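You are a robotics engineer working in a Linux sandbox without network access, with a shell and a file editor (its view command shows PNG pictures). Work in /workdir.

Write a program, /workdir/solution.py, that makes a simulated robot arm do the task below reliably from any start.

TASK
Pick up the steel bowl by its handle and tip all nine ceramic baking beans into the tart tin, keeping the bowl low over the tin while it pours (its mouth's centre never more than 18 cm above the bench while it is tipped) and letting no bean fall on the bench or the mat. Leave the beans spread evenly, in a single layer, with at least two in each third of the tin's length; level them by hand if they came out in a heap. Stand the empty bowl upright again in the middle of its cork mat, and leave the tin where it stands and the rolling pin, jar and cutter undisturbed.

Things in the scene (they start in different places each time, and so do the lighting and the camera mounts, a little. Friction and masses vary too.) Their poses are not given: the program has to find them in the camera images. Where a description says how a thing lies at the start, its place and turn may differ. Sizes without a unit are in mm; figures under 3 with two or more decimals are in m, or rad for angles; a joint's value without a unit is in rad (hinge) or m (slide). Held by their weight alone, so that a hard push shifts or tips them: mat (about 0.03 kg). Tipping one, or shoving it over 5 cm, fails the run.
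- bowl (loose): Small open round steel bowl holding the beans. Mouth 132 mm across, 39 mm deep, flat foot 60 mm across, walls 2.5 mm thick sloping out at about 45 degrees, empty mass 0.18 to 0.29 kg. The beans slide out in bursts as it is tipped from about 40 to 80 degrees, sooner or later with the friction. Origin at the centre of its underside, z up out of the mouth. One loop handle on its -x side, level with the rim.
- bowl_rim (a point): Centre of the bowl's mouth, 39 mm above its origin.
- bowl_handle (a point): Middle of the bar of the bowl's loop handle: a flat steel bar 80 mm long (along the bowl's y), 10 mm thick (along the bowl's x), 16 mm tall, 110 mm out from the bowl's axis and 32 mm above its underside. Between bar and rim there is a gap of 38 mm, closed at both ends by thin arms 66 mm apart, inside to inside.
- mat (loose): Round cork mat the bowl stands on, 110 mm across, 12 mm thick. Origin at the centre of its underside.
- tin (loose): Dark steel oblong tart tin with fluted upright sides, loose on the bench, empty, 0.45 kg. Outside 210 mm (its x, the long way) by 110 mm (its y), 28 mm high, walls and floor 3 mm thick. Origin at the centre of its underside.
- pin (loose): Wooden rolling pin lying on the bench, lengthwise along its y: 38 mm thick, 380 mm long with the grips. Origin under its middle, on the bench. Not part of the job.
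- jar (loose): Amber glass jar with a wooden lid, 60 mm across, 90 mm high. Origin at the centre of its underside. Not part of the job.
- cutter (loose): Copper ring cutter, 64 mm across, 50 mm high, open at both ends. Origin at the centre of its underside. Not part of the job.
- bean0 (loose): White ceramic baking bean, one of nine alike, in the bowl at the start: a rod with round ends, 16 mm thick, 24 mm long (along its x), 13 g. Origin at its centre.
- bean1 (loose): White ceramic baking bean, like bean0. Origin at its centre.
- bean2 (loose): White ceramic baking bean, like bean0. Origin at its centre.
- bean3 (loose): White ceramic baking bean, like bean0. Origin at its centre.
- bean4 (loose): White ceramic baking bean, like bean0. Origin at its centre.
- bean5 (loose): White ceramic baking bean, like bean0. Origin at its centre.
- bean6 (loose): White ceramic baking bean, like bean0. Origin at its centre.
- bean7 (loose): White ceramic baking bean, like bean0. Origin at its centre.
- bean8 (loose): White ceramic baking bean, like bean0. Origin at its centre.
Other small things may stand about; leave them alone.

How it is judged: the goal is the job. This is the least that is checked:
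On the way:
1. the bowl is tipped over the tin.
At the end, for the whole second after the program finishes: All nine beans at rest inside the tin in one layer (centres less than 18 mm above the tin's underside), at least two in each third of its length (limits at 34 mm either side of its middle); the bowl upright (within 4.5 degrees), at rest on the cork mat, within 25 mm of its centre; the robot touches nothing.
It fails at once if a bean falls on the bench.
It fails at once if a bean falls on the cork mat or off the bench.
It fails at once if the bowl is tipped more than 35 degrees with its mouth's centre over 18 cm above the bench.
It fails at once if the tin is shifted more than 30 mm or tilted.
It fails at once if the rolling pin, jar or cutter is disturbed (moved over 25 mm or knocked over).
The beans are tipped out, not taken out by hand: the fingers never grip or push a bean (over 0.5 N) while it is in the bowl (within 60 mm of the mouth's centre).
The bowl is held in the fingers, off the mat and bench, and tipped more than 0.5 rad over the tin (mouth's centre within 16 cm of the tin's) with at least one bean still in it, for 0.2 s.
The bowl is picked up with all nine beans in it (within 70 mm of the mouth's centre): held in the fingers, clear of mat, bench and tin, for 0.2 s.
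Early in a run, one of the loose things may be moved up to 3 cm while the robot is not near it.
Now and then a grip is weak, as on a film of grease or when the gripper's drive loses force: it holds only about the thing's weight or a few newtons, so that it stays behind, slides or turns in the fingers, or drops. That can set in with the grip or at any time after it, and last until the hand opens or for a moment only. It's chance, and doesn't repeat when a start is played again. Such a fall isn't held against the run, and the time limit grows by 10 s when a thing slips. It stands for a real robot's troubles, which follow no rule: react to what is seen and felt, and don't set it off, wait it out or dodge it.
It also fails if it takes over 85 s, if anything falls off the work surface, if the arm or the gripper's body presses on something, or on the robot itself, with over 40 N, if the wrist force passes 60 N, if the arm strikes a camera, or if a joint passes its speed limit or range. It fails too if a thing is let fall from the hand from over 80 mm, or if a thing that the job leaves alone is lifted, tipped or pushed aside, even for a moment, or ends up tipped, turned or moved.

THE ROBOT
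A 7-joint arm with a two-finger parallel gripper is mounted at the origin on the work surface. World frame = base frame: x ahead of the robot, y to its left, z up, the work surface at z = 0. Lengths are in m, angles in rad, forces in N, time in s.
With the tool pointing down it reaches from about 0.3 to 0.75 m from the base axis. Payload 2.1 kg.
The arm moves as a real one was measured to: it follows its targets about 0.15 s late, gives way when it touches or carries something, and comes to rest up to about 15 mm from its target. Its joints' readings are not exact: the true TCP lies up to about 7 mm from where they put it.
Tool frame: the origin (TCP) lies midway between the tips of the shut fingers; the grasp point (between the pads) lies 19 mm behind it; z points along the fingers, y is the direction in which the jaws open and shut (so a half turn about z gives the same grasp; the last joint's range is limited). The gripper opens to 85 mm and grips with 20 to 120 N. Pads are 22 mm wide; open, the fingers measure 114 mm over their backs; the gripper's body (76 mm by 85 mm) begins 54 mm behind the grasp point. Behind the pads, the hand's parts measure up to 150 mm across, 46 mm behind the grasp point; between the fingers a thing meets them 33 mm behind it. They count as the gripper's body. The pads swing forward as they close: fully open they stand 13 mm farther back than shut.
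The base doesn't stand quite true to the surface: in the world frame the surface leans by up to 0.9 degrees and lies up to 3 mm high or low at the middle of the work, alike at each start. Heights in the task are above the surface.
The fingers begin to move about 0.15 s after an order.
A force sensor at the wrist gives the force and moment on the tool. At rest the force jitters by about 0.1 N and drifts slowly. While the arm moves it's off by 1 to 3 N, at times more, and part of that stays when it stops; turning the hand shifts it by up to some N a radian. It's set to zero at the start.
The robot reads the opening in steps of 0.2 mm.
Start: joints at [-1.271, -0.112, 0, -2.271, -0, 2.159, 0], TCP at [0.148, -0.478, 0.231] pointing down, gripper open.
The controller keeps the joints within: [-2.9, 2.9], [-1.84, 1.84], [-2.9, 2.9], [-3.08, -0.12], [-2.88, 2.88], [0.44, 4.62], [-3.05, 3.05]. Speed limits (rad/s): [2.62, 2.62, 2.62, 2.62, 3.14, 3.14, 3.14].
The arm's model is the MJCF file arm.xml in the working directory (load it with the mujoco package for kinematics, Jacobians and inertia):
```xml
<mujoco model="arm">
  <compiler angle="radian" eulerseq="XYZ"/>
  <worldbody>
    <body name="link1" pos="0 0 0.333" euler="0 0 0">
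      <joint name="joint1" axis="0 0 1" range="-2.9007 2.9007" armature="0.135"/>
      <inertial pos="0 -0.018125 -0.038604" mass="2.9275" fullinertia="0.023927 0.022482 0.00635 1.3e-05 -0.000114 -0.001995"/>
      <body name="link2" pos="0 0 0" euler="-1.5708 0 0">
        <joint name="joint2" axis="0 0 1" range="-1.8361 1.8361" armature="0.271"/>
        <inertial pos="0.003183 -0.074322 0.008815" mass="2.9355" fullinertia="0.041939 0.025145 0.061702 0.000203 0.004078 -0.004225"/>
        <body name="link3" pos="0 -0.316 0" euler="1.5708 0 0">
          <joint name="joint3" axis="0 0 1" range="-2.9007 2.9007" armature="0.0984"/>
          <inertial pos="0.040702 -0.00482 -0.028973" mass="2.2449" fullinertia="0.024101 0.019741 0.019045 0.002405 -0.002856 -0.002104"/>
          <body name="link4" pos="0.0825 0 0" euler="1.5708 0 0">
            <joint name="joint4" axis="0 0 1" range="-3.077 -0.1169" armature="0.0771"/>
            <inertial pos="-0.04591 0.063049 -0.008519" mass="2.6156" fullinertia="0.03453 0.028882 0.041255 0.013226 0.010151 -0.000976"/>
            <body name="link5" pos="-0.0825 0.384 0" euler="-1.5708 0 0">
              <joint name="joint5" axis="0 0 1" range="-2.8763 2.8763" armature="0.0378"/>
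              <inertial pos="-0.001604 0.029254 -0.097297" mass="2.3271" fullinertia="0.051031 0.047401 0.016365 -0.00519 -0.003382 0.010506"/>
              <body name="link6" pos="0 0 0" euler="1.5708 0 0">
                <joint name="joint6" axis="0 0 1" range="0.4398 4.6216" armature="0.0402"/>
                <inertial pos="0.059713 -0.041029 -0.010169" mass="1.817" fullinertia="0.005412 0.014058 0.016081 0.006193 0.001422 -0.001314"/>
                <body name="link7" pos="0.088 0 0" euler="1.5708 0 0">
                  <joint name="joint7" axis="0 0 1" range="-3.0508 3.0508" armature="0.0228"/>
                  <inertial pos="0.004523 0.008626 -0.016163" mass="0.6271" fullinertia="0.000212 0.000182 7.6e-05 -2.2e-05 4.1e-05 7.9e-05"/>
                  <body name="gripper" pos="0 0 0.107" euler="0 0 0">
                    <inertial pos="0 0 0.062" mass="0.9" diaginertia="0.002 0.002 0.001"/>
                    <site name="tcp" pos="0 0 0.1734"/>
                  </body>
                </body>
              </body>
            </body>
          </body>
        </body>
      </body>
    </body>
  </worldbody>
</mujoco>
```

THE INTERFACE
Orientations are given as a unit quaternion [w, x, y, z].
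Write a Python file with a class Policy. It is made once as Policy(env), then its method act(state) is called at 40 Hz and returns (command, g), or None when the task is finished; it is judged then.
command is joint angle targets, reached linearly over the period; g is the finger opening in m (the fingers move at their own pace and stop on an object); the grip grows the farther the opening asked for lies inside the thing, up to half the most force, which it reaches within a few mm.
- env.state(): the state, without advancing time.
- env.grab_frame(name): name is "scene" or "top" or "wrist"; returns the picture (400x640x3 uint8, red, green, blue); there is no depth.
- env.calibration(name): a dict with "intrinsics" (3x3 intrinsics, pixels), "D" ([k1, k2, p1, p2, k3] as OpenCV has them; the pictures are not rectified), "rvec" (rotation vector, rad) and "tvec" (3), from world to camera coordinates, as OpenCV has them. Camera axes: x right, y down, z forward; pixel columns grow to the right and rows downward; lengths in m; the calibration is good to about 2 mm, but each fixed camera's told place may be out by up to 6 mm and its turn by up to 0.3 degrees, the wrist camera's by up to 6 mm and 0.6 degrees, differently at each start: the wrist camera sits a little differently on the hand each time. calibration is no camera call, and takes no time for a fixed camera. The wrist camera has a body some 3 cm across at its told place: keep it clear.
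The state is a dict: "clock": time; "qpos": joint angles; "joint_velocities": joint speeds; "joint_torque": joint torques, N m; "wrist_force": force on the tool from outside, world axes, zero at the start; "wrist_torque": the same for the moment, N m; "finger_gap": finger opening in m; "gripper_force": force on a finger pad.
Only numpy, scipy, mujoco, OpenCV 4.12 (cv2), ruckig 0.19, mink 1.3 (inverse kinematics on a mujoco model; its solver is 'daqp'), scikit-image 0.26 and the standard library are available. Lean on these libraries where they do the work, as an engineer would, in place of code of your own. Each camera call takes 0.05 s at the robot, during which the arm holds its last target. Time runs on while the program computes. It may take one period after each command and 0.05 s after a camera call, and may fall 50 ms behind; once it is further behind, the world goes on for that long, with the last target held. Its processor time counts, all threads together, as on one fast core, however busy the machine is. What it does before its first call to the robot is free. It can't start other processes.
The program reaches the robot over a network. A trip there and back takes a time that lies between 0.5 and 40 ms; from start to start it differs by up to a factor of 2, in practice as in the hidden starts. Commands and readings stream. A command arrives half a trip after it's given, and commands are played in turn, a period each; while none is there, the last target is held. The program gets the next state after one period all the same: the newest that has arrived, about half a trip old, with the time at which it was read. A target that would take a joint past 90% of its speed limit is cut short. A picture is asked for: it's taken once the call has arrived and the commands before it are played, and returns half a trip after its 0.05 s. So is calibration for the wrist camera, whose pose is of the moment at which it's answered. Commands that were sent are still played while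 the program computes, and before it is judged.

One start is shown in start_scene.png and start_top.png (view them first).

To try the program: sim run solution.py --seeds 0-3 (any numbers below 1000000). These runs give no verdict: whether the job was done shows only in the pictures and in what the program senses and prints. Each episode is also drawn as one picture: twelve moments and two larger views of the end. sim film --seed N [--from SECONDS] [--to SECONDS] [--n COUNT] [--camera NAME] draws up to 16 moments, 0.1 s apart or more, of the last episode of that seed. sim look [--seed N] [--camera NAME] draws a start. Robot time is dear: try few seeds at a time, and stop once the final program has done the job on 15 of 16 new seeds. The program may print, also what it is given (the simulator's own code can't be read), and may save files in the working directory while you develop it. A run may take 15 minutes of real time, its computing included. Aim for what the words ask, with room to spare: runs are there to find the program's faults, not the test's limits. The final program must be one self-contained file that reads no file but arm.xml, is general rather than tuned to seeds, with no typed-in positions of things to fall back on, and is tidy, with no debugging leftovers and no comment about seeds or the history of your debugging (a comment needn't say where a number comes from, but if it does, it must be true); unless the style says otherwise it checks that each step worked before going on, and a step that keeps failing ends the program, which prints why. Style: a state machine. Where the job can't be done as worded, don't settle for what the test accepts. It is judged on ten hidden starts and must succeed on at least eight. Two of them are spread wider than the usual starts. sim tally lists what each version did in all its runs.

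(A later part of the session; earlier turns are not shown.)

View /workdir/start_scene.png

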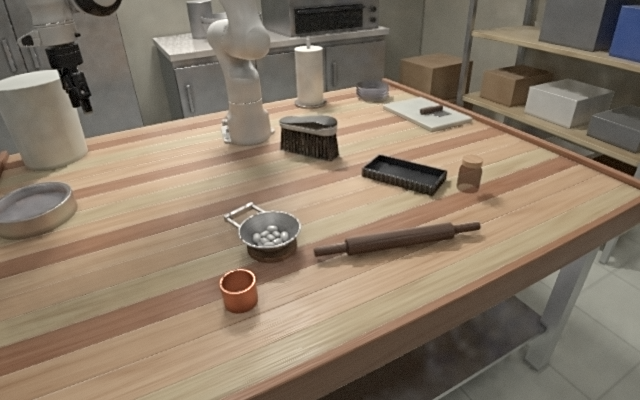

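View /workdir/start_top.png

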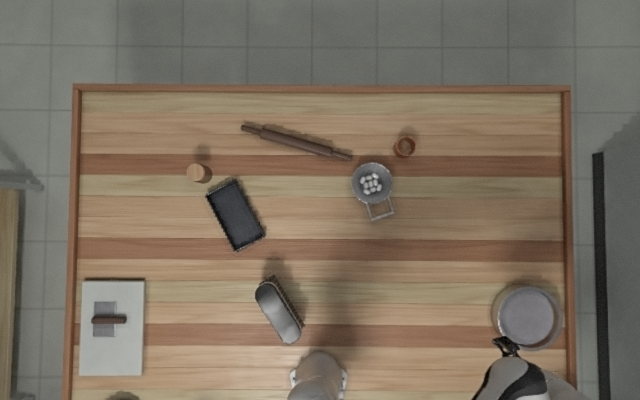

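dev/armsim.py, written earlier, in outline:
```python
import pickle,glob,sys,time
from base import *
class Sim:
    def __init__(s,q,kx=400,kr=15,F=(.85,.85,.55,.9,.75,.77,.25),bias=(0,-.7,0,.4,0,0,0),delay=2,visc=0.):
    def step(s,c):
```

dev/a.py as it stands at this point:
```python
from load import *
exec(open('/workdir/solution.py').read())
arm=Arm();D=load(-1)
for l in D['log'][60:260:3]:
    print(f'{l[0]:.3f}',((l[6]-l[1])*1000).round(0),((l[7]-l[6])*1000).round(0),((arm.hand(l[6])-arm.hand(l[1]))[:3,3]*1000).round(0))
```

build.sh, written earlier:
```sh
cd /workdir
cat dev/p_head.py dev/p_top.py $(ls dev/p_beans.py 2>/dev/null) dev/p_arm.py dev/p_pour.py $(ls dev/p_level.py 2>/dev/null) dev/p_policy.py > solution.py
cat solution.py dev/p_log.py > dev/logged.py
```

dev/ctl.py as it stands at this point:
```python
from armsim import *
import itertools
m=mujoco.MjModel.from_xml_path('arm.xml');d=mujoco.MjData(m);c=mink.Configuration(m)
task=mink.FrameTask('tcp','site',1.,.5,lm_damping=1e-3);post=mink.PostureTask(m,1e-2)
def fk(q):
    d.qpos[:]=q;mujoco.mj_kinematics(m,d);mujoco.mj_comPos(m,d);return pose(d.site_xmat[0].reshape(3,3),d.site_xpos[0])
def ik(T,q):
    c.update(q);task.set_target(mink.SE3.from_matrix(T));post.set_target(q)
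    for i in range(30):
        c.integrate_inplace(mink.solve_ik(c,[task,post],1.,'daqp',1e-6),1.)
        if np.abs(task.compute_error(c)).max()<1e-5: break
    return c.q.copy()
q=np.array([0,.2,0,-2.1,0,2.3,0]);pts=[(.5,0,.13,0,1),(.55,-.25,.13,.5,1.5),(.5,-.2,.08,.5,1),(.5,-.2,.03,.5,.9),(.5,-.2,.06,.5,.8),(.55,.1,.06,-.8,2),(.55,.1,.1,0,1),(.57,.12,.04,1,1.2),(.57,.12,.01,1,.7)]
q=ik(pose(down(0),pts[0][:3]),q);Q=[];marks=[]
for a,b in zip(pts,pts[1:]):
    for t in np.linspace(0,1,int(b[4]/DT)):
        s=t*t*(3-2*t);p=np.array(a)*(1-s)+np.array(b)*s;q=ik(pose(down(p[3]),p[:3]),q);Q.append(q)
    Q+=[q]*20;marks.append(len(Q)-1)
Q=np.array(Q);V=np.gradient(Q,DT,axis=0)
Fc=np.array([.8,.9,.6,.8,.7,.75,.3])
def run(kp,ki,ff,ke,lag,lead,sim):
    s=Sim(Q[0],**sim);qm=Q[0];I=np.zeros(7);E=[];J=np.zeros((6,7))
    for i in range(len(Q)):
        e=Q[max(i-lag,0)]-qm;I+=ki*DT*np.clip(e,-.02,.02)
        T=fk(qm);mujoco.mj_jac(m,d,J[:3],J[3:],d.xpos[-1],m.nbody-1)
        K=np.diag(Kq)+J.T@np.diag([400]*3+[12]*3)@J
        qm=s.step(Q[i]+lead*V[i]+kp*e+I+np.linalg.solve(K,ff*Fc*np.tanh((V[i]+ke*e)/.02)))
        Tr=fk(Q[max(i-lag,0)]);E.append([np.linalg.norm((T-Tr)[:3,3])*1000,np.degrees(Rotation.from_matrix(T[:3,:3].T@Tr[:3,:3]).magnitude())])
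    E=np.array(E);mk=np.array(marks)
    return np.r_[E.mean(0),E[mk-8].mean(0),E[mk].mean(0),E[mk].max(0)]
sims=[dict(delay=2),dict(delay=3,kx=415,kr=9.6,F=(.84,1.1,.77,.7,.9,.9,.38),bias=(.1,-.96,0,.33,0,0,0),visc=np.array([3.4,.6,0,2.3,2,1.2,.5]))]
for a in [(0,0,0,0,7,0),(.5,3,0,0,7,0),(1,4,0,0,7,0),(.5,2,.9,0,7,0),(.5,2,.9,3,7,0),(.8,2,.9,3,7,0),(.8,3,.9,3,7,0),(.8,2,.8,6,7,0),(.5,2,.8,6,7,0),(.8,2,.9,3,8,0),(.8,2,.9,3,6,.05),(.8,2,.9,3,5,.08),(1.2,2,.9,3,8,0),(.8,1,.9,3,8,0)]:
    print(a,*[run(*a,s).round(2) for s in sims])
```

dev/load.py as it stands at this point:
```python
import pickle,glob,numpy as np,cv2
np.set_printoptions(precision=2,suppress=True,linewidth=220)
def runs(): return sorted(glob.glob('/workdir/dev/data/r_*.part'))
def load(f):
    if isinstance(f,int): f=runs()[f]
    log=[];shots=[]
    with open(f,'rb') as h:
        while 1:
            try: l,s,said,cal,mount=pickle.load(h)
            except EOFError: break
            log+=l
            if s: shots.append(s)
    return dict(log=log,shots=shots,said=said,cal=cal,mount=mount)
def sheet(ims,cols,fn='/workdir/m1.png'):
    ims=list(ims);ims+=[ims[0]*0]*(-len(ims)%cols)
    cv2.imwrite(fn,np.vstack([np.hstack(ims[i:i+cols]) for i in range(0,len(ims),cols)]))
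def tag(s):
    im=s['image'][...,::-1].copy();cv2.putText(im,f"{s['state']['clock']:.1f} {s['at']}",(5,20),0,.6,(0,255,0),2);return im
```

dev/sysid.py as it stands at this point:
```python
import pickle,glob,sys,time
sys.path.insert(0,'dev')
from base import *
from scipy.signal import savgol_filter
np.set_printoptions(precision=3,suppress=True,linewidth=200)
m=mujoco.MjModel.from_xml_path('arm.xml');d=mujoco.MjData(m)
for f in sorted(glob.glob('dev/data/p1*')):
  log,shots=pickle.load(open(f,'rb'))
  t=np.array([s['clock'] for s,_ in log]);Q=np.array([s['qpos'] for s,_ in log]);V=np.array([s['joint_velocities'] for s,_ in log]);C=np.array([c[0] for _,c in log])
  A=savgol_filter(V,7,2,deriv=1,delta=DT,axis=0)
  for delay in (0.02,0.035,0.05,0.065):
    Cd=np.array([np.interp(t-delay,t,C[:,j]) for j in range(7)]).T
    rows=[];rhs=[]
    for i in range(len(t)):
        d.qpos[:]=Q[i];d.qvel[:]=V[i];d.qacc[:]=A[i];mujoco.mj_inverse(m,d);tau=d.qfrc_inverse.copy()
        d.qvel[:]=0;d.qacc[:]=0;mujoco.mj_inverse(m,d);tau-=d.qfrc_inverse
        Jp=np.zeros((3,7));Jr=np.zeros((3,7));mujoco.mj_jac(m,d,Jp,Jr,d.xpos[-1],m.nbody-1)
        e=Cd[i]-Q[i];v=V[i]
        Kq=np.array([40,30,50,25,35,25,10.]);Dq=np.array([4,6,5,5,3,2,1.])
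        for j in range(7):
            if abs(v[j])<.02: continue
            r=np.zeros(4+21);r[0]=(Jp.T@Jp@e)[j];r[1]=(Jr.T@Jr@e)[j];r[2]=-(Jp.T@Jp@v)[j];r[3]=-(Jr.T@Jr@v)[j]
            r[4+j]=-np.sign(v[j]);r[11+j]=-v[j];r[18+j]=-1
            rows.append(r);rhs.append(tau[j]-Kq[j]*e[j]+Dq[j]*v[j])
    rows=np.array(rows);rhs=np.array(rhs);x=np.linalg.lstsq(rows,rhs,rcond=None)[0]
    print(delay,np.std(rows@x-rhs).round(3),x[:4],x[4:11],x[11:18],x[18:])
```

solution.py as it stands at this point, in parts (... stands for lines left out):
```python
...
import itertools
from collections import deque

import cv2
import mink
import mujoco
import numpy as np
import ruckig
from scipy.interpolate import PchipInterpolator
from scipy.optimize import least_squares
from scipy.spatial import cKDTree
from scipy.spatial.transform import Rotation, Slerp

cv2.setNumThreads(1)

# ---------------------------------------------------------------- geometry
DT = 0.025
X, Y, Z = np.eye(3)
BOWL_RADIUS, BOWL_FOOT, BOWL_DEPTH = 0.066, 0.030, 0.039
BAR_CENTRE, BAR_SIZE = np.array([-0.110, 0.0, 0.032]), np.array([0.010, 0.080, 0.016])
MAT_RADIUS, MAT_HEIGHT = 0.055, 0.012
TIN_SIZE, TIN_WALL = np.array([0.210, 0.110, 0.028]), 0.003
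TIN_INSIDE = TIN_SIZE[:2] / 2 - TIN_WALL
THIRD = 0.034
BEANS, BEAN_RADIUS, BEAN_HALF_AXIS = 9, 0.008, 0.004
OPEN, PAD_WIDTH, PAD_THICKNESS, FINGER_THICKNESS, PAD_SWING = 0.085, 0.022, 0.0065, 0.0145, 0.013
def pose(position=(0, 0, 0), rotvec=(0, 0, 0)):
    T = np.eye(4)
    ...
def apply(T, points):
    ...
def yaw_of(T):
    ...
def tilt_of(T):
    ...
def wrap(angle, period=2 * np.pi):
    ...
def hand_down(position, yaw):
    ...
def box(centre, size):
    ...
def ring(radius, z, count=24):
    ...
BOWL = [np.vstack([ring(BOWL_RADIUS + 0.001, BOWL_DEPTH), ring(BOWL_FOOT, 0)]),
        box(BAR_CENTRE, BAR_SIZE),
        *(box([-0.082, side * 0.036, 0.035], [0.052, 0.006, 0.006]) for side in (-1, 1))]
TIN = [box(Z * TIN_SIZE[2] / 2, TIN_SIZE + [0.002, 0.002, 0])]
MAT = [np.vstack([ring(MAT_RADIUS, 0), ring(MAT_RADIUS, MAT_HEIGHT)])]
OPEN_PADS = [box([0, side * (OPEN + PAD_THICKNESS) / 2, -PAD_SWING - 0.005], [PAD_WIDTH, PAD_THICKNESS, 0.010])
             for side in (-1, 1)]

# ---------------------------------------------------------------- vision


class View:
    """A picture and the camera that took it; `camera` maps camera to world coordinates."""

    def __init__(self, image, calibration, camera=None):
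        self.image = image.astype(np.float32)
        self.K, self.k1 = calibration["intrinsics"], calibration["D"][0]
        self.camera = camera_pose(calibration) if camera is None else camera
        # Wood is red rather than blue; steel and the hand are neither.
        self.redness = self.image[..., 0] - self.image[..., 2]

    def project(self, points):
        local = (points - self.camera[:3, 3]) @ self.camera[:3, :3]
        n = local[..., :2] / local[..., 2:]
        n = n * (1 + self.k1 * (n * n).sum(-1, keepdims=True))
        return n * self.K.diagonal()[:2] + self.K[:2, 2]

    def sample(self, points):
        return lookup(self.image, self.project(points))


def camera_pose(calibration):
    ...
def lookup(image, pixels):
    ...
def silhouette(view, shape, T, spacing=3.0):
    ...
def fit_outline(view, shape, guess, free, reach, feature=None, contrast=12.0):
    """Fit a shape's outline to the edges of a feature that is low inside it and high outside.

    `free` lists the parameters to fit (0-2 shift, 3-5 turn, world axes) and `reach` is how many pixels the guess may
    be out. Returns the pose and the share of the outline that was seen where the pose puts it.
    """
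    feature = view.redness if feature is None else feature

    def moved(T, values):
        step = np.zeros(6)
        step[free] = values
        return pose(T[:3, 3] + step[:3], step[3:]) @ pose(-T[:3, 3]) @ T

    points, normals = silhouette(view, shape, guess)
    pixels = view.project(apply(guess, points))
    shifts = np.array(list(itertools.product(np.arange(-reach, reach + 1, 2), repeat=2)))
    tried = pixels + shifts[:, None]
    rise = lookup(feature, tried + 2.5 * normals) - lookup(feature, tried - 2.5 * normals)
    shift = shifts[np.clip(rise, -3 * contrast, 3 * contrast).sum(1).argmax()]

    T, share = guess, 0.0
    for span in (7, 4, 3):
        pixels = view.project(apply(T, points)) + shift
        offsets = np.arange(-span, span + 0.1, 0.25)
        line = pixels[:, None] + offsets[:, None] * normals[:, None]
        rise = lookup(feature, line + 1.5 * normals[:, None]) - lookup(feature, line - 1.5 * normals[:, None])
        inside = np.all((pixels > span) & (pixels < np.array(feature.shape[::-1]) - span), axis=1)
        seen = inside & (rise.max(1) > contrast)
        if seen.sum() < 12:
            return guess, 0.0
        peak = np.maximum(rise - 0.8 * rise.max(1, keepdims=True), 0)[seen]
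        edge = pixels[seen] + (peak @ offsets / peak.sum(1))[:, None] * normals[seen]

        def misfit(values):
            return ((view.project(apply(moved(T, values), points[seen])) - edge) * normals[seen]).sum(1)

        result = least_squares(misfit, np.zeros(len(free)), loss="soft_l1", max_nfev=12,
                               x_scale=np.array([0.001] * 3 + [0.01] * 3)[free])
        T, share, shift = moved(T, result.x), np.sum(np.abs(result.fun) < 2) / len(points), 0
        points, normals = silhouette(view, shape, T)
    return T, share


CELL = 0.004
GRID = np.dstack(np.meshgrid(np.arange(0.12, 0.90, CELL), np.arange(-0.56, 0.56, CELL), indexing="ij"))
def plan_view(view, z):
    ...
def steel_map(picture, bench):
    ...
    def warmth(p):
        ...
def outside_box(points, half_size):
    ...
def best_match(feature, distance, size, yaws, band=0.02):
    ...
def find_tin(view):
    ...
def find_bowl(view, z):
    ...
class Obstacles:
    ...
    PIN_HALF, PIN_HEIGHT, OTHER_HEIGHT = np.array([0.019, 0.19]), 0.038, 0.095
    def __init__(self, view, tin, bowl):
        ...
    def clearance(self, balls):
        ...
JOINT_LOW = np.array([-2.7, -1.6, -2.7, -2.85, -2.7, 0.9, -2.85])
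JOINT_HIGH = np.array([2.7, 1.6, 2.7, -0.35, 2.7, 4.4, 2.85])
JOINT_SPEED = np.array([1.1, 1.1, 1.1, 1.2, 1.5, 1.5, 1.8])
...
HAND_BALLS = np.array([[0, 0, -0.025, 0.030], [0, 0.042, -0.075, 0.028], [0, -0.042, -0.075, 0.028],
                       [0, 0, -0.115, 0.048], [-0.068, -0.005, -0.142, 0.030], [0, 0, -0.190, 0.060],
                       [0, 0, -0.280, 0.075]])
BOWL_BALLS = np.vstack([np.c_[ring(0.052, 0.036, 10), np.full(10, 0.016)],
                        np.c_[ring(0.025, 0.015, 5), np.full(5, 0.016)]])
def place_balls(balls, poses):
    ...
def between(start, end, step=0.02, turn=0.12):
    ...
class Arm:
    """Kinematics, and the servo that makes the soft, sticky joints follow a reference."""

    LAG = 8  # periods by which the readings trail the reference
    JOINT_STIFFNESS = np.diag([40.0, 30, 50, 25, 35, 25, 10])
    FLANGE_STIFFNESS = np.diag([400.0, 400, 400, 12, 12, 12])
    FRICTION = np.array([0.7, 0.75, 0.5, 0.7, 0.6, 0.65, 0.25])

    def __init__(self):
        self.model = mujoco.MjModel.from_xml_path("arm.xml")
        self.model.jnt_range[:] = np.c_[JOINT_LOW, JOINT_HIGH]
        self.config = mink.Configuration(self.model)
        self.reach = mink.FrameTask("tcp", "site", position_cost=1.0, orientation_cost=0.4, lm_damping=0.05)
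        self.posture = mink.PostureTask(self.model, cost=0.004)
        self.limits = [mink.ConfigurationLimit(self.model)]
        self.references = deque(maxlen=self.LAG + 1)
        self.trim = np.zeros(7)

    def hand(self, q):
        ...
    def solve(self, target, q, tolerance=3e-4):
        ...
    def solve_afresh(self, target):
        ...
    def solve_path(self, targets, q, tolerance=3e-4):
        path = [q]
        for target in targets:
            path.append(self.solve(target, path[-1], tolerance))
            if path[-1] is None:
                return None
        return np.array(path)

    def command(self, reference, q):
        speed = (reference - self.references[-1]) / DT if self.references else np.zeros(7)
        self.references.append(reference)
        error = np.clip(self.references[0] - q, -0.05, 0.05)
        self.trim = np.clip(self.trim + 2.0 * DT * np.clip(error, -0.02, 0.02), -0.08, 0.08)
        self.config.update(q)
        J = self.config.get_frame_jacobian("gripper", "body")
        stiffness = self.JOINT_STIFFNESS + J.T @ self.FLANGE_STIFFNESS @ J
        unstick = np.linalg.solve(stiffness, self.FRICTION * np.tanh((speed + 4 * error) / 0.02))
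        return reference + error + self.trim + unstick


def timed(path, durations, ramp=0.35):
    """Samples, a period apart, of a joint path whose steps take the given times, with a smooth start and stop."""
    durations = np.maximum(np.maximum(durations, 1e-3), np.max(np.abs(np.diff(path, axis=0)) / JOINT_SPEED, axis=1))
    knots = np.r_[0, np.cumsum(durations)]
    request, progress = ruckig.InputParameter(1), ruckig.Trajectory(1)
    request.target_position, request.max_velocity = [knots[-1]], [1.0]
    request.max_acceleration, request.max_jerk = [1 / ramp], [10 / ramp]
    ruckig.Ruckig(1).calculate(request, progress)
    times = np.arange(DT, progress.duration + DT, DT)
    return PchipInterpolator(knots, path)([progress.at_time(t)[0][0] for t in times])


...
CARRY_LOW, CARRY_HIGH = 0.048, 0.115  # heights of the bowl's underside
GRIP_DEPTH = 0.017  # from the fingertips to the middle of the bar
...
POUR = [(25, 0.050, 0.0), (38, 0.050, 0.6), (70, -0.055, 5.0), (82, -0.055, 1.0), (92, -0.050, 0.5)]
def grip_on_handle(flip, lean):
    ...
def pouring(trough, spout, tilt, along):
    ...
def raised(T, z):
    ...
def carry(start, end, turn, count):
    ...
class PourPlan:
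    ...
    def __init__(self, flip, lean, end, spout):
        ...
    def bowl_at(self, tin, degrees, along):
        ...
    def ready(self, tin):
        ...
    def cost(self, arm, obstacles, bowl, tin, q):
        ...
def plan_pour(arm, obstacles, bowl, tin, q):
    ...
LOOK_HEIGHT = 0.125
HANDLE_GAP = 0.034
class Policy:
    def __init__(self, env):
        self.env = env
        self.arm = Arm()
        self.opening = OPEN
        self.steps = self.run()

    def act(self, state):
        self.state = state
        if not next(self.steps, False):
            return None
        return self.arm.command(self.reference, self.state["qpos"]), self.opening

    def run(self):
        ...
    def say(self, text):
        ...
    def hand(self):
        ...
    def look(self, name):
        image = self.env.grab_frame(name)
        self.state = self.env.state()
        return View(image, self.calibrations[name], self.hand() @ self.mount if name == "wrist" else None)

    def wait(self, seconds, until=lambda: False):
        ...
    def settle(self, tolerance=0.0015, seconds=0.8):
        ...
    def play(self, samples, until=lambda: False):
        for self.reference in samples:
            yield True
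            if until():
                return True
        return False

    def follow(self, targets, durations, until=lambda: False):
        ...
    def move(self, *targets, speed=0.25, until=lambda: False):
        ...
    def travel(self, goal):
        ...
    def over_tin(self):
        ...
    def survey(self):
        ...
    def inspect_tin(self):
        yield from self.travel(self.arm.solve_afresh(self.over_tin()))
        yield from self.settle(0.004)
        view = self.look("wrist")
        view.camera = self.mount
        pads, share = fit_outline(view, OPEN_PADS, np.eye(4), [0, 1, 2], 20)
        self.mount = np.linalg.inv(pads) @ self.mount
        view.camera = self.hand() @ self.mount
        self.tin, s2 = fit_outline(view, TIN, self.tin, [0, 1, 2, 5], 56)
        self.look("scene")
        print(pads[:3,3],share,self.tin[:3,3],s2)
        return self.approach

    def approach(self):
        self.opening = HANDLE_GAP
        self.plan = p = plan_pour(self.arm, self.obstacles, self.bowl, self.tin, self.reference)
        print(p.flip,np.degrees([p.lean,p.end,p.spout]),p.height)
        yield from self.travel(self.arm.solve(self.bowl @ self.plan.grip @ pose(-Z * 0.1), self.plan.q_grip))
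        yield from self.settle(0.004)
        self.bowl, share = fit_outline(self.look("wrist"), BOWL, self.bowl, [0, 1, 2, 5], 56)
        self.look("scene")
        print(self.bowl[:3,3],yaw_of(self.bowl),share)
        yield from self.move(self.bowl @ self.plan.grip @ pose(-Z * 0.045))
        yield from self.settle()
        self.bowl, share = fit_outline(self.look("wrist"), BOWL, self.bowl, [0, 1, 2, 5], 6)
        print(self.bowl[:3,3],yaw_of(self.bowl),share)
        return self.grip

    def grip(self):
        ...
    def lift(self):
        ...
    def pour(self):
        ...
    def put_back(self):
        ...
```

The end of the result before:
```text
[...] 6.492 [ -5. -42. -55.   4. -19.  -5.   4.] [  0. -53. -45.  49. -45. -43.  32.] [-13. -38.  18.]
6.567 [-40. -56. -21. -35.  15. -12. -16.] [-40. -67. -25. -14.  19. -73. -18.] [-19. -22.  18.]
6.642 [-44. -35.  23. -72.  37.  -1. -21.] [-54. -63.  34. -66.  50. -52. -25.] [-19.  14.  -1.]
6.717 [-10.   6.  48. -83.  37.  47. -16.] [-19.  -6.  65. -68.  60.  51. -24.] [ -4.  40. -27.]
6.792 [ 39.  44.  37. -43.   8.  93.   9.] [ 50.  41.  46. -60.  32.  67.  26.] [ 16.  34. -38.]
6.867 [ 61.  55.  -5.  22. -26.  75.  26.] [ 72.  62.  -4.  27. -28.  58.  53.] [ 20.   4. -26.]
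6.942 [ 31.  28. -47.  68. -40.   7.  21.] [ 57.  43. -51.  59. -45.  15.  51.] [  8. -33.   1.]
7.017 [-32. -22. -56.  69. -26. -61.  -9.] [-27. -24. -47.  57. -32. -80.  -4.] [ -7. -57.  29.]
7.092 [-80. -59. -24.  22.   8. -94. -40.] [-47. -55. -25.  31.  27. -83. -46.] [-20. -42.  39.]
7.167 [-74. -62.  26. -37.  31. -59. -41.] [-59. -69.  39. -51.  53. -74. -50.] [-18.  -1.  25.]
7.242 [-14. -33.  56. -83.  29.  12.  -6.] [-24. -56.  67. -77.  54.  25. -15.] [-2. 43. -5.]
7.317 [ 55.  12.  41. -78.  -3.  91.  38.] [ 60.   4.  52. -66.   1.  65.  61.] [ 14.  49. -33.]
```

```bash
cd /workdir; cat > dev/sysid.py <<'E'
from load import *
import mujoco
from scipy.signal import savgol_filter
DT=.025
m=mujoco.MjModel.from_xml_path('arm.xml');d=mujoco.MjData(m);m.opt.gravity[:]=0
for k in (0,1):
  log=[l for l in load(k)['log'] if l[0]<7.4]
  t=np.array([l[0] for l in log]);Q=np.array([l[1] for l in log]);C=np.array([l[7] for l in log])
  print(np.unique(np.diff(t).round(3),return_counts=True))
  V=savgol_filter(Q,7,3,deriv=1,delta=DT,axis=0);A=savgol_filter(Q,7,3,deriv=2,delta=DT,axis=0)
  ok=[i for i in range(10,len(t)-5) if abs(t[i+4]-t[i-8]-12*DT)<.01]
  for delay in (.025,0.05,0.075,.1,.125,.15):
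    Cd=np.array([np.interp(t-delay,t,C[:,j]) for j in range(7)]).T
    rows=[];rhs=[]
    for i in ok:
        d.qpos[:]=Q[i];d.qvel[:]=V[i];d.qacc[:]=A[i];mujoco.mj_inverse(m,d);tau=d.qfrc_inverse.copy()
        Jp=np.zeros((3,7));Jr=np.zeros((3,7));mujoco.mj_jac(m,d,Jp,Jr,d.xpos[-1],m.nbody-1)
        e=Cd[i]-Q[i];v=V[i]
        Kq=np.array([40,30,50,25,35,25,10.]);Dq=np.array([4,6,5,5,3,2,1.])
        for j in range(7):
            if abs(v[j])<.02: continue
            r=np.zeros(4+21);r[0]=(Jp.T@Jp@e)[j];r[1]=(Jr.T@Jr@e)[j];r[2]=-(Jp.T@Jp@v)[j];r[3]=-(Jr.T@Jr@v)[j]
            r[4+j]=-np.sign(v[j]);r[11+j]=-v[j];r[18+j]=-1
            rows.append(r);rhs.append(tau[j]-Kq[j]*e[j]+Dq[j]*v[j])
    rows=np.array(rows);rhs=np.array(rhs);x=np.linalg.lstsq(rows,rhs,rcond=None)[0]
    print(delay,np.std(rows@x-rhs).round(3),x[:4],x[4:11],x[11:18],x[18:])
E
python dev/sysid.py
```

```text
(array([0.03, 0.28, 0.34, 0.4 ]), array([253,   1,   1,   1]))
0.025 2.368 [250.52  -9.52  -4.33  -1.26] [-1.65  0.25  1.76  0.16  0.3   0.19 -0.26] [ 9.77  7.84 -6.97 -2.03  2.18 -1.13 -0.15] [ 2.38 -0.29  2.41 -0.12  0.03  0.26  0.09]
0.05 1.96 [295.11  -9.2    1.71  -1.14] [-1.35  0.28  1.5   0.2   0.47  0.25 -0.18] [ 8.53  7.13 -4.95 -1.08  1.72 -0.67 -0.12] [ 2.   -0.41  2.01 -0.01 -0.01  0.17  0.05]
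0.075 1.536 [358.54  -7.97   9.02  -0.86] [-0.9   0.37  1.39  0.31  0.61  0.34 -0.08] [ 6.88  6.05 -3.39 -0.39  1.22 -0.35 -0.09] [ 1.58 -0.58  1.56  0.13 -0.03  0.1   0.01]
0.1 1.076 [450.34  -4.25  17.53  -0.25] [-0.17  0.56  1.21  0.5   0.68  0.46  0.06] [ 4.62  4.46 -1.94 -0.03  0.74 -0.16 -0.07] [ 1.1  -0.84  1.04  0.3   0.01  0.06 -0.  ]
0.125 0.557 [586.84   5.7   27.28   1.01] [0.62 0.87 0.93 0.78 0.69 0.68 0.31] [ 1.92  2.26 -0.66 -0.08  0.31 -0.14 -0.05] [ 0.5  -1.21  0.44  0.56  0.13  0.05  0.03]
0.15 0.685 [786.66  24.62  37.51   2.73] [1.28 1.27 0.33 0.99 0.61 0.95 0.58] [-0.96 -0.06  0.88 -0.52  0.17 -0.26  0.04] [-0.33 -1.77 -0.33  0.95  0.34  0.09  0.12]
(array([0.03, 0.21, 0.36, 0.38]), array([258,   1,   1,   1]))
0.025 3.075 [249.96 -20.53  -1.18  -1.7 ] [-0.39  0.71  0.53  0.46  0.08  0.7   1.02] [ 10.24   0.31 -10.69  -3.14   1.7   -3.46  -4.88] [ 1.19  0.14 -0.79  0.67 -0.89 -0.1  -0.12]
0.05 2.625 [297.24 -18.77   4.17  -1.31] [-0.3   0.69  0.42  0.4   0.25  0.57  0.82] [ 8.87  0.47 -7.78 -2.12  1.54 -2.56 -3.83] [ 1.08 -0.06 -0.7   0.66 -0.78 -0.05 -0.12]
0.075 2.105 [363.39 -15.68  10.83  -0.82] [0.02 0.84 0.41 0.4  0.43 0.49 0.63] [ 7.01  0.18 -5.13 -1.17  1.22 -1.71 -2.73] [ 0.92 -0.33 -0.55  0.64 -0.61 -0.02 -0.12]
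0.1 1.469 [457.43  -9.74  18.9   -0.12] [0.59 1.08 0.47 0.49 0.56 0.51 0.46] [ 4.55 -0.14 -2.77 -0.39  0.85 -0.98 -1.61] [ 0.71 -0.71 -0.32  0.64 -0.37 -0.01 -0.09]
0.125 0.719 [590.88   2.38  27.93   0.92] [1.   1.2  0.64 0.69 0.64 0.73 0.36] [ 1.84  0.26 -0.83  0.01  0.51 -0.47 -0.49] [ 0.4  -1.21 -0.03  0.64 -0.01 -0.04  0.  ]
0.15 0.964 [777.21  20.79  37.28   1.69] [0.85 1.   0.71 1.01 0.65 1.05 0.15] [-0.75  2.28  0.86 -0.07  0.91 -0.27  0.55] [-0.02 -1.83  0.36  0.68  0.48 -0.12  0.24]
```

```bash
cd /workdir; python - <<'E'
s=open('dev/ctl.py').read()
s=s[:s.index('sims=[')].replace("[400]*3+[12]*3","[750]*3+[15]*3").replace("Fc=np.array([.8,.9,.6,.8,.7,.75,.3])","Fc=np.array([.9,1.05,.65,.85,.65,.8,.35])").replace("np.clip(e,-.02,.02)","np.clip(e,-.015,.015)")
s+='''
P=dict(kx=750,kr=15,F=(.95,1.1,.65,.85,.65,.82,.35),bias=(.1,-1.5,0,.7,.1,0,0))
sims=[dict(P,delay=3),dict(P,delay=5),dict(P,delay=6)]
for a in [(0,0,0,0,7,0),(0,1.5,0,0,7,0),(0,1.5,.9,0,7,0),(0,2.5,.9,0,7,0),(0,1.5,1,0,7,0),(0,1.5,.9,1,7,0),(0,1.5,.9,2,7,0),(0,1.,.9,2,7,0),(0,1.5,.7,3,7,0),(0.2,1.5,.9,1,7,0),(0,1.5,.9,1,8,0),(0,2,.9,1,8,0),(0,2,.9,1,9,0),(0,1.5,.9,2,8,0),(0,1.5,.9,1,6,0.05),(0,2,1,.5,8,0)]:
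    print(a,*[run(*a,s).round(1) for s in sims])
'''
open('dev/ctl.py','w').write(s)
E
python dev/ctl.py; python - <<'E'
import sys;sys.path.insert(0,'/workdir/dev')
from armsim import *
logs=[pickle.load(open(f,'rb'))[0] for f in sorted(glob.glob('dev/data/p1*'))]
for delay in (2,3,4,5):
  r=[]
  for log in logs:
    s=Sim(log[0][0]['qpos'],kx=750,kr=15,F=(.95,1.1,.65,.85,.65,.82,.35),bias=(.1,-1.5,0,.7,.1,0,0),delay=delay)
    for i in range(len(log)-1): r.append(s.step(log[i][1][0])-log[i+1][0]['qpos'])
  print(delay,np.std(r,0)*1000,np.mean(r,0)*1000)
E
```

```text
(0, 0, 0, 0, 7, 0) [5.8 1.9 5.4 1.4 5.2 1.3 7.3 1.5] [7.  2.6 5.6 1.5 5.2 1.3 7.3 1.6] [8.4 3.  5.7 1.6 5.2 1.3 7.3 1.6]
(0, 1.5, 0, 0, 7, 0) [4.6 1.5 3.8 1.1 3.4 1.  6.5 1.5] [6.4 2.4 5.2 1.3 4.1 1.1 8.7 1.7] [ 8.1  2.9  6.4  1.5  4.9  1.2 11.4  2. ]
(0, 1.5, 0.9, 0, 7, 0) [2.5 1.  2.5 0.8 2.4 0.7 5.7 1.3] [4.2 1.9 4.4 0.9 3.8 0.9 7.2 1.4] [6.  2.4 6.1 1.  4.9 1.  9.9 1.6]
(0, 2.5, 0.9, 0, 7, 0) [2.5 1.  2.6 0.6 2.2 0.7 5.4 1.2] [4.5 2.  5.3 1.1 4.5 1.1 7.4 2.1] [6.3 2.6 7.6 1.2 5.9 1.3 9.  2.4]
(0, 1.5, 1, 0, 7, 0) [2.4 0.9 2.5 0.7 2.4 0.7 5.7 1.2] [4.  1.8 4.4 0.8 3.6 0.9 6.8 1.3] [5.9 2.3 6.1 0.9 5.  0.9 9.6 1.5]
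(0, 1.5, 0.9, 1, 7, 0) [2.3 0.9 2.2 0.6 2.1 0.5 5.1 1. ] [4.  1.9 4.4 0.7 3.3 0.7 6.4 1.2] [5.9 2.3 6.1 0.7 4.6 0.7 9.2 1.4]
(0, 1.5, 0.9, 2, 7, 0) [2.3 0.9 2.1 0.5 2.  0.5 4.8 0.8] [4.  1.8 4.4 0.6 2.9 0.6 6.  1.2] [5.8 2.3 6.3 0.7 4.4 0.6 8.7 1.5]
(0, 1.0, 0.9, 2, 7, 0) [2.3 1.  1.9 0.5 1.9 0.5 4.5 0.6] [3.9 1.8 3.8 0.5 2.7 0.5 6.2 0.8] [5.7 2.2 5.2 0.6 3.7 0.5 9.  1. ]
(0, 1.5, 0.7, 3, 7, 0) [2.5 1.  2.1 0.6 2.  0.5 4.6 0.9] [4.4 2.  4.4 0.7 3.2 0.6 6.6 1.3] [6.2 2.4 6.  0.7 4.6 0.7 9.5 1.5]
(0.2, 1.5, 0.9, 1, 7, 0) [2.1 0.8 1.8 0.5 1.9 0.5 4.4 0.8] [3.5 1.6 3.8 0.6 2.7 0.6 5.6 1.2] [5.  2.  5.6 0.6 3.4 0.7 7.3 1.5]
(0, 1.5, 0.9, 1, 8, 0) [3.  0.6 2.7 0.5 2.7 0.4 7.5 0.5] [2.8 1.4 3.1 0.7 2.7 0.7 4.6 1.2] [4.1 1.9 4.7 0.7 3.6 0.7 6.9 1.2]
(0, 2, 0.9, 1, 8, 0) [2.8 0.6 2.8 0.4 2.7 0.4 6.6 0.6] [2.8 1.5 3.5 0.7 3.  0.7 4.9 1.3] [4.4 2.  5.4 0.8 4.  0.8 6.6 1.7]
(0, 2, 0.9, 1, 9, 0) [4.  0.5 4.7 0.5 3.9 0.3 8.2 0.4] [2.6 1.  2.8 0.6 2.5 0.6 5.2 1.2] [3.  1.5 3.7 0.7 3.2 0.8 5.1 1.4]
(0, 1.5, 0.9, 2, 8, 0) [2.9 0.6 2.7 0.4 2.6 0.4 6.9 0.5] [2.6 1.4 3.1 0.6 2.3 0.6 4.3 1.1] [4.1 1.9 4.8 0.7 3.3 0.6 6.4 1.3]
(0, 1.5, 0.9, 1, 6, 0.05) [3.1 0.6 2.7 0.4 2.6 0.4 7.8 0.6] [3.1 1.4 3.6 0.7 2.8 0.7 5.2 1.2] [4.4 1.9 5.  0.7 3.6 0.7 6.5 1.4]
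(0, 2, 1, 0.5, 8, 0) [2.8 0.6 2.8 0.4 2.7 0.4 7.1 0.6] [2.7 1.4 3.6 0.7 3.  0.7 5.1 1.3] [4.2 1.9 5.3 0.8 4.1 0.9 6.6 1.6]
2 [15.55  10.15   3.534 14.239  1.311  8.249 15.534] [ 6.996 -0.261 -2.023 -1.018  0.005  4.507  6.104]
3 [ 9.773  7.324  3.456 10.117  1.282  6.178 10.533] [ 5.144 -0.934 -2.058 -1.433 -0.005  4.178  5.983]
4 [4.381 4.661 3.394 6.261 1.255 4.475 6.096] [ 3.293 -1.607 -2.094 -1.848 -0.015  3.85   5.863]
5 [3.596 2.713 3.35  3.667 1.229 3.717 4.475] [ 1.442 -2.28  -2.129 -2.263 -0.024  3.521  5.743]
```

```bash
cd /workdir; python - <<'E'
s=open('dev/ctl.py').read()
s=s[:s.index('def run(')]
s=s.replace("s=t*t*(3-2*t)","s=t*t*(3-2*t)")
s+='''
from scipy.ndimage import gaussian_filter1d
Q=gaussian_filter1d(Q,2,axis=0,mode='nearest');V=np.gradient(Q,DT,axis=0);A=np.gradient(V,DT,axis=0)
def run(kp,ki,ff,ke,lo,hi,dyn,clip,sim):
    s=Sim(Q[0],**sim);qm=Q[0];I=np.zeros(7);E=[];J=np.zeros((6,7));M=np.zeros((7,7))
    for i in range(len(Q)):
        es=Q[np.maximum(i-np.arange(lo,hi+1),0)]-qm;k=np.argmin((es**2).sum(1));e=es[k];I+=ki*DT*np.clip(e,-clip,clip)
        T=fk(qm);mujoco.mj_jac(m,d,J[:3],J[3:],d.xpos[-1],m.nbody-1);mujoco.mj_makeM(m,d);Ma=np.zeros(7);mujoco.mj_mulM(m,d,Ma,A[i])
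        K=np.diag(Kq)+J.T@np.diag([750]*3+[15]*3)@J;D=np.diag(Dq)+J.T@np.diag([37]*3+[2]*3)@J
        qm=s.step(Q[i]+kp*e+I+np.linalg.solve(K,dyn*(D@V[i]+Ma)+ff*Fc*np.tanh((V[i]+ke*e)/.02)))
        Tr=fk(Q[max(i-lo-k,0)]);E.append([np.linalg.norm((T-Tr)[:3,3])*1000,np.degrees(Rotation.from_matrix(T[:3,:3].T@Tr[:3,:3]).magnitude())])
    E=np.array(E);mk=np.array(marks)
    return np.r_[E.mean(0),E[mk-8].mean(0),E[mk].mean(0),E[mk[1:]].max(0)]
P=dict(kx=750,kr=15,F=(.95,1.1,.65,.85,.65,.82,.35),bias=(.1,-1.5,0,.7,.1,0,0))
sims=[dict(P,delay=4),dict(P,delay=5,kx=650,F=np.array(P['F'])*.75),dict(P,delay=6,F=np.array(P['F'])*1.2)]
for a in [(0,1.5,.9,2,6,12,0,.015),(0,1.5,.9,2,4,9,1,.015),(0,2,.9,2,4,9,1,.015),(0,2.5,.9,2,4,9,1,.015),(0,2,.9,1,4,9,1,.015),(0,2,.9,3,4,9,1,.015),(0.2,2,.9,2,4,9,1,.015),(0.2,2,.9,2,4,9,1,.006),(0,2,.9,2,6,6,1,.015),(0,2,.8,3,4,9,1,.01),(0.3,2,.8,3,4,9,1,.01),(0,2,.8,5,4,9,1,.01)]:
    print(a,*[run(*a,s).round(1) for s in sims])
'''
open('dev/ctl.py','w').write(s)
E
python dev/ctl.py
```

```text
(0, 1.5, 0.9, 2, 6, 12, 0, 0.015) [3.6 0.5 3.5 0.6 3.7 0.4 7.7 0.8] [2.9 0.4 2.7 0.5 2.7 0.3 7.  0.6] [ 4.2  0.6  4.   0.7  4.2  0.4 11.5  0.6]
(0, 1.5, 0.9, 2, 4, 9, 1, 0.015) [1.2 0.2 1.3 0.3 1.2 0.2 2.4 0.3] [1.2 0.2 1.1 0.2 1.  0.2 2.6 0.3] [2.2 0.4 2.4 0.4 2.2 0.4 4.9 1.2]
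(0, 2, 0.9, 2, 4, 9, 1, 0.015) [1.2 0.2 1.2 0.3 1.1 0.2 2.7 0.3] [1.  0.2 1.  0.2 0.9 0.2 1.6 0.3] [2.1 0.4 2.5 0.4 2.1 0.4 4.5 1.2]
(0, 2.5, 0.9, 2, 4, 9, 1, 0.015) [1.2 0.2 1.2 0.2 1.1 0.2 2.5 0.3] [1.  0.2 1.  0.2 0.9 0.2 1.3 0.2] [2.  0.4 2.4 0.4 1.8 0.4 4.1 1. ]
(0, 2, 0.9, 1, 4, 9, 1, 0.015) [1.6 0.3 1.8 0.4 1.6 0.4 4.8 1.2] [1.  0.2 1.  0.2 1.  0.2 1.8 0.3] [2.  0.4 2.  0.3 1.7 0.3 4.5 0.5]
(0, 2, 0.9, 3, 4, 9, 1, 0.015) [1.1 0.2 1.1 0.2 1.  0.2 2.4 0.2] [0.9 0.2 0.8 0.2 0.8 0.2 1.  0.3] [2.1 0.4 2.4 0.4 2.  0.4 4.5 1.2]
(0.2, 2, 0.9, 2, 4, 9, 1, 0.015) [1.1 0.2 1.3 0.2 1.2 0.2 2.3 0.3] [1.  0.2 1.1 0.2 0.9 0.2 1.5 0.2] [1.9 0.3 2.3 0.4 1.8 0.4 3.5 0.9]
(0.2, 2, 0.9, 2, 4, 9, 1, 0.006) [1.2 0.2 1.4 0.2 1.3 0.2 2.3 0.3] [1.1 0.2 1.1 0.2 0.9 0.2 1.8 0.2] [2.3 0.4 2.7 0.4 2.3 0.4 4.  1.1]
(0, 2, 0.9, 2, 6, 6, 1, 0.015) [2.1 0.6 2.7 0.7 2.  0.5 2.5 1.1] [0.9 0.2 0.8 0.2 0.8 0.2 1.  0.3] [2.5 0.7 2.5 0.6 2.2 0.6 2.6 1.2]
(0, 2, 0.8, 3, 4, 9, 1, 0.01) [1.5 0.3 1.6 0.2 1.5 0.2 4.  0.3] [0.9 0.2 0.9 0.2 0.8 0.2 1.2 0.3] [2.5 0.4 2.9 0.5 2.4 0.4 5.1 1.3]
(0.3, 2, 0.8, 3, 4, 9, 1, 0.01) [1.3 0.2 1.6 0.2 1.1 0.2 1.9 0.2] [0.8 0.1 0.9 0.2 0.8 0.2 1.5 0.2] [2.  0.4 2.5 0.4 1.7 0.3 2.8 0.9]
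(0, 2, 0.8, 5, 4, 9, 1, 0.01) [1.4 0.2 1.6 0.2 1.4 0.2 3.9 0.2] [0.9 0.2 0.9 0.2 0.8 0.2 1.2 0.2] [2.4 0.4 2.8 0.5 2.2 0.4 4.9 1.3]
```

```bash
cd /workdir; python - <<'E'
s=open('dev/p_arm.py').read()
a=s.index('    LAG = 8');b=s.index('    def __init__(self):')
s=s[:a]+'''    LAG = (4, 9)  # least and most periods by which the readings trail the commands
    JOINT_STIFFNESS, FLANGE_STIFFNESS = np.diag([40, 30, 50, 25, 35, 25, 10]), np.diag([750] * 3 + [15] * 3)
    JOINT_DAMPING, FLANGE_DAMPING = np.diag([4, 6, 5, 5, 3, 2, 1]), np.diag([37] * 3 + [2] * 3)
    FRICTION = np.array([0.82, 0.95, 0.58, 0.76, 0.58, 0.72, 0.31])

'''+s[b:]
s=s.replace("deque(maxlen=self.LAG + 1)","deque(maxlen=self.LAG[1] + 1)")
a=s.index('    def command(');b=s.index('def timed')
s=s[:a]+'''    def command(self, reference, speed, acceleration, q):
        """The target that gives the torque the motion needs, with a slow trim for load and what else is left."""
        self.references.append(reference)
        errors = np.array(self.references)[:self.LAG[1] + 1 - self.LAG[0]] - q
        error = np.clip(errors[np.argmin((errors ** 2).sum(1))], -0.015, 0.015)
        self.trim = np.clip(self.trim + 2.0 * DT * error, -0.06, 0.06)
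        self.config.update(q)
        J = self.config.get_frame_jacobian("gripper", "body")
        torque = (self.config.get_inertia_matrix() @ acceleration
                  + (self.JOINT_DAMPING + J.T @ self.FLANGE_DAMPING @ J) @ speed
                  + self.FRICTION * np.tanh((speed + 2.5 * error) / 0.02))
        stiffness = self.JOINT_STIFFNESS + J.T @ self.FLANGE_STIFFNESS @ J
        return reference + 0.2 * error + self.trim + np.linalg.solve(stiffness, torque)


'''+s[b:]
s=s.replace('''    return PchipInterpolator(knots, path)([progress.at_time(t)[0][0] for t in times])
''','''    samples = PchipInterpolator(knots, path)([progress.at_time(t)[0][0] for t in times])
    samples = gaussian_filter1d(np.pad(samples, ((2, 4), (0, 0)), "edge"), 2, axis=0, mode="nearest")
    samples[-1] = path[-1]
    speeds = np.gradient(samples, DT, axis=0)
    return zip(samples, speeds, np.gradient(speeds, DT, axis=0))
''').replace('"""Samples, a period apart, of a joint path whose steps take the given times, with a smooth start and stop."""','"""Angles, speeds and accelerations, a period apart, along a joint path whose steps take the given times."""')
open('dev/p_arm.py','w').write(s)

s=open('dev/p_head.py').read()
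s=s.replace("from scipy.optimize","from scipy.ndimage import gaussian_filter1d\nfrom scipy.optimize")
s=s.replace('''# ---------------------------------------------------------------- vision
''','''
def fingers(gap):
    """The fingers and their links, generously, in the tool frame."""
    half, back = gap / 2, PAD_SWING * (gap / OPEN) ** 2
    tip = [(half - 0.001, 0.001), (half + 0.008, 0.001), (half + 0.017, -0.012), (half + 0.017, -0.05), (half, -0.05)]
    link = [(half - 0.002, -0.040), (half + 0.040, -0.045), (0.075, -0.09), (0, -0.09)]
    return [np.array([(x, side * y, z - back) for y, z in outline for x in (-width, width)])
            for outline, width in ((tip, 0.012), (link, 0.02)) for side in (-1, 1)] + [box(-Z * 0.08, [0.07] * 2 + [0.02])]


# ---------------------------------------------------------------- vision
''')
s=s.replace('''        self.redness = self.image[..., 0] - self.image[..., 2]
''','''        self.redness = self.image[..., 0] - self.image[..., 2]
        self.hidden = np.zeros(image.shape[:2], np.float32)

    def hide(self, shape, T):
        for part in shape:
            cv2.fillConvexPoly(self.hidden, cv2.convexHull(self.project(apply(T, part)).astype(np.int32)), 1.0)
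        self.hidden = cv2.dilate(self.hidden, np.ones((7, 7)))

    def shows(self, pixels):
        inside = np.all((pixels > 4) & (pixels < np.array(self.hidden.shape[::-1]) - 5), axis=-1)
        return inside & (lookup(self.hidden, pixels.reshape(-1, *pixels.shape[-2:])).reshape(inside.shape) == 0)
''')
s=s.replace("np.clip(rise, -3 * contrast, 3 * contrast).sum(1)","(np.clip(rise, -3 * contrast, 3 * contrast) * view.shows(tried)).sum(1)")
s=s.replace('''        inside = np.all((pixels > span) & (pixels < np.array(feature.shape[::-1]) - span), axis=1)
        seen = inside & (rise''','''        visible = view.shows(pixels)
        seen = visible & (rise''').replace("/ len(points), 0","/ visible.sum(), 0")
open('dev/p_head.py','w').write(s)

s=open('dev/p_policy.py').read()
s=s.replace("self.arm.command(self.reference, self","self.arm.command(self.reference, self.speed, self.acceleration, self")
s=s.replace("        self.opening = OPEN\n","        self.opening = OPEN\n        self.speed = self.acceleration = np.zeros(7)\n")
s=s.replace('''        return View(image, self.calibrations[name], self.hand() @ self.mount if name == "wrist" else None)
''','''        if name != "wrist":
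            return View(image, self.calibrations[name])
        view = View(image, self.calibrations[name], self.hand() @ self.mount)
        view.hide(fingers(self.state["finger_gap"]), self.hand())
        return view
''')
s=s.replace('''        for self.reference in samples:
            yield True
            if until():
                return True
        return False
''','''        for self.reference, self.speed, self.acceleration in samples:
            yield True
            if np.linalg.norm(self.state["wrist_force"])>25: raise RuntimeError('force')
        self.speed = self.acceleration = np.zeros(7)
''')
s=s.replace("        view.camera = self.mount\n","        view.camera = self.mount\n        view.hidden[:]=0\n")
s=s.replace("self.bowl @ self.plan.grip @ pose(-Z * 0.1), self.plan.q_grip)","pose(Z*.09) @ self.bowl @ self.plan.grip @ pose([0.03*(1+p.flip*p.lean*-2),0,0]), self.plan.q_grip)")
s=s.replace("        return self.grip\n","        assert share>.7\n        return self.grip\n")
open('dev/p_policy.py','w').write(s)
E
sh dev/build.sh
cat > dev/a.py <<'E'
from load import *
exec(open('/workdir/solution.py').read())
ims=[]
for k in (-2,-1):
    D=load(k)
    for s in [s for s in D['shots'] if s['name']=='wrist'][0:3 if k==-2 else 4]:
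        im=tag(s);v=View(s['image'],D['cal']['wrist'],s['hand']@D['mount']);v.hide(fingers(s['state']['finger_gap']),s['hand'])
        im[...,0][v.hidden>0]=200
        ims.append(im)
sheet(ims[1:],3)
for f in (1,-1):
  for l in (.5,-.5): print(f,l,grip_on_handle(f,l)[:3,0],grip_on_handle(f,l)[:3,2])
E
python dev/a.py
```

View /workdir/m1.png

```text
1 0.5 [0.   0.88 0.48] [ 0.    0.48 -0.88]
1 -0.5 [ 0.    0.88 -0.48] [ 0.   -0.48 -0.88]
-1 0.5 [ 0.   -0.88 -0.48] [-0.    0.48 -0.88]
-1 -0.5 [ 0.   -0.88  0.48] [-0.   -0.48 -0.88]
```

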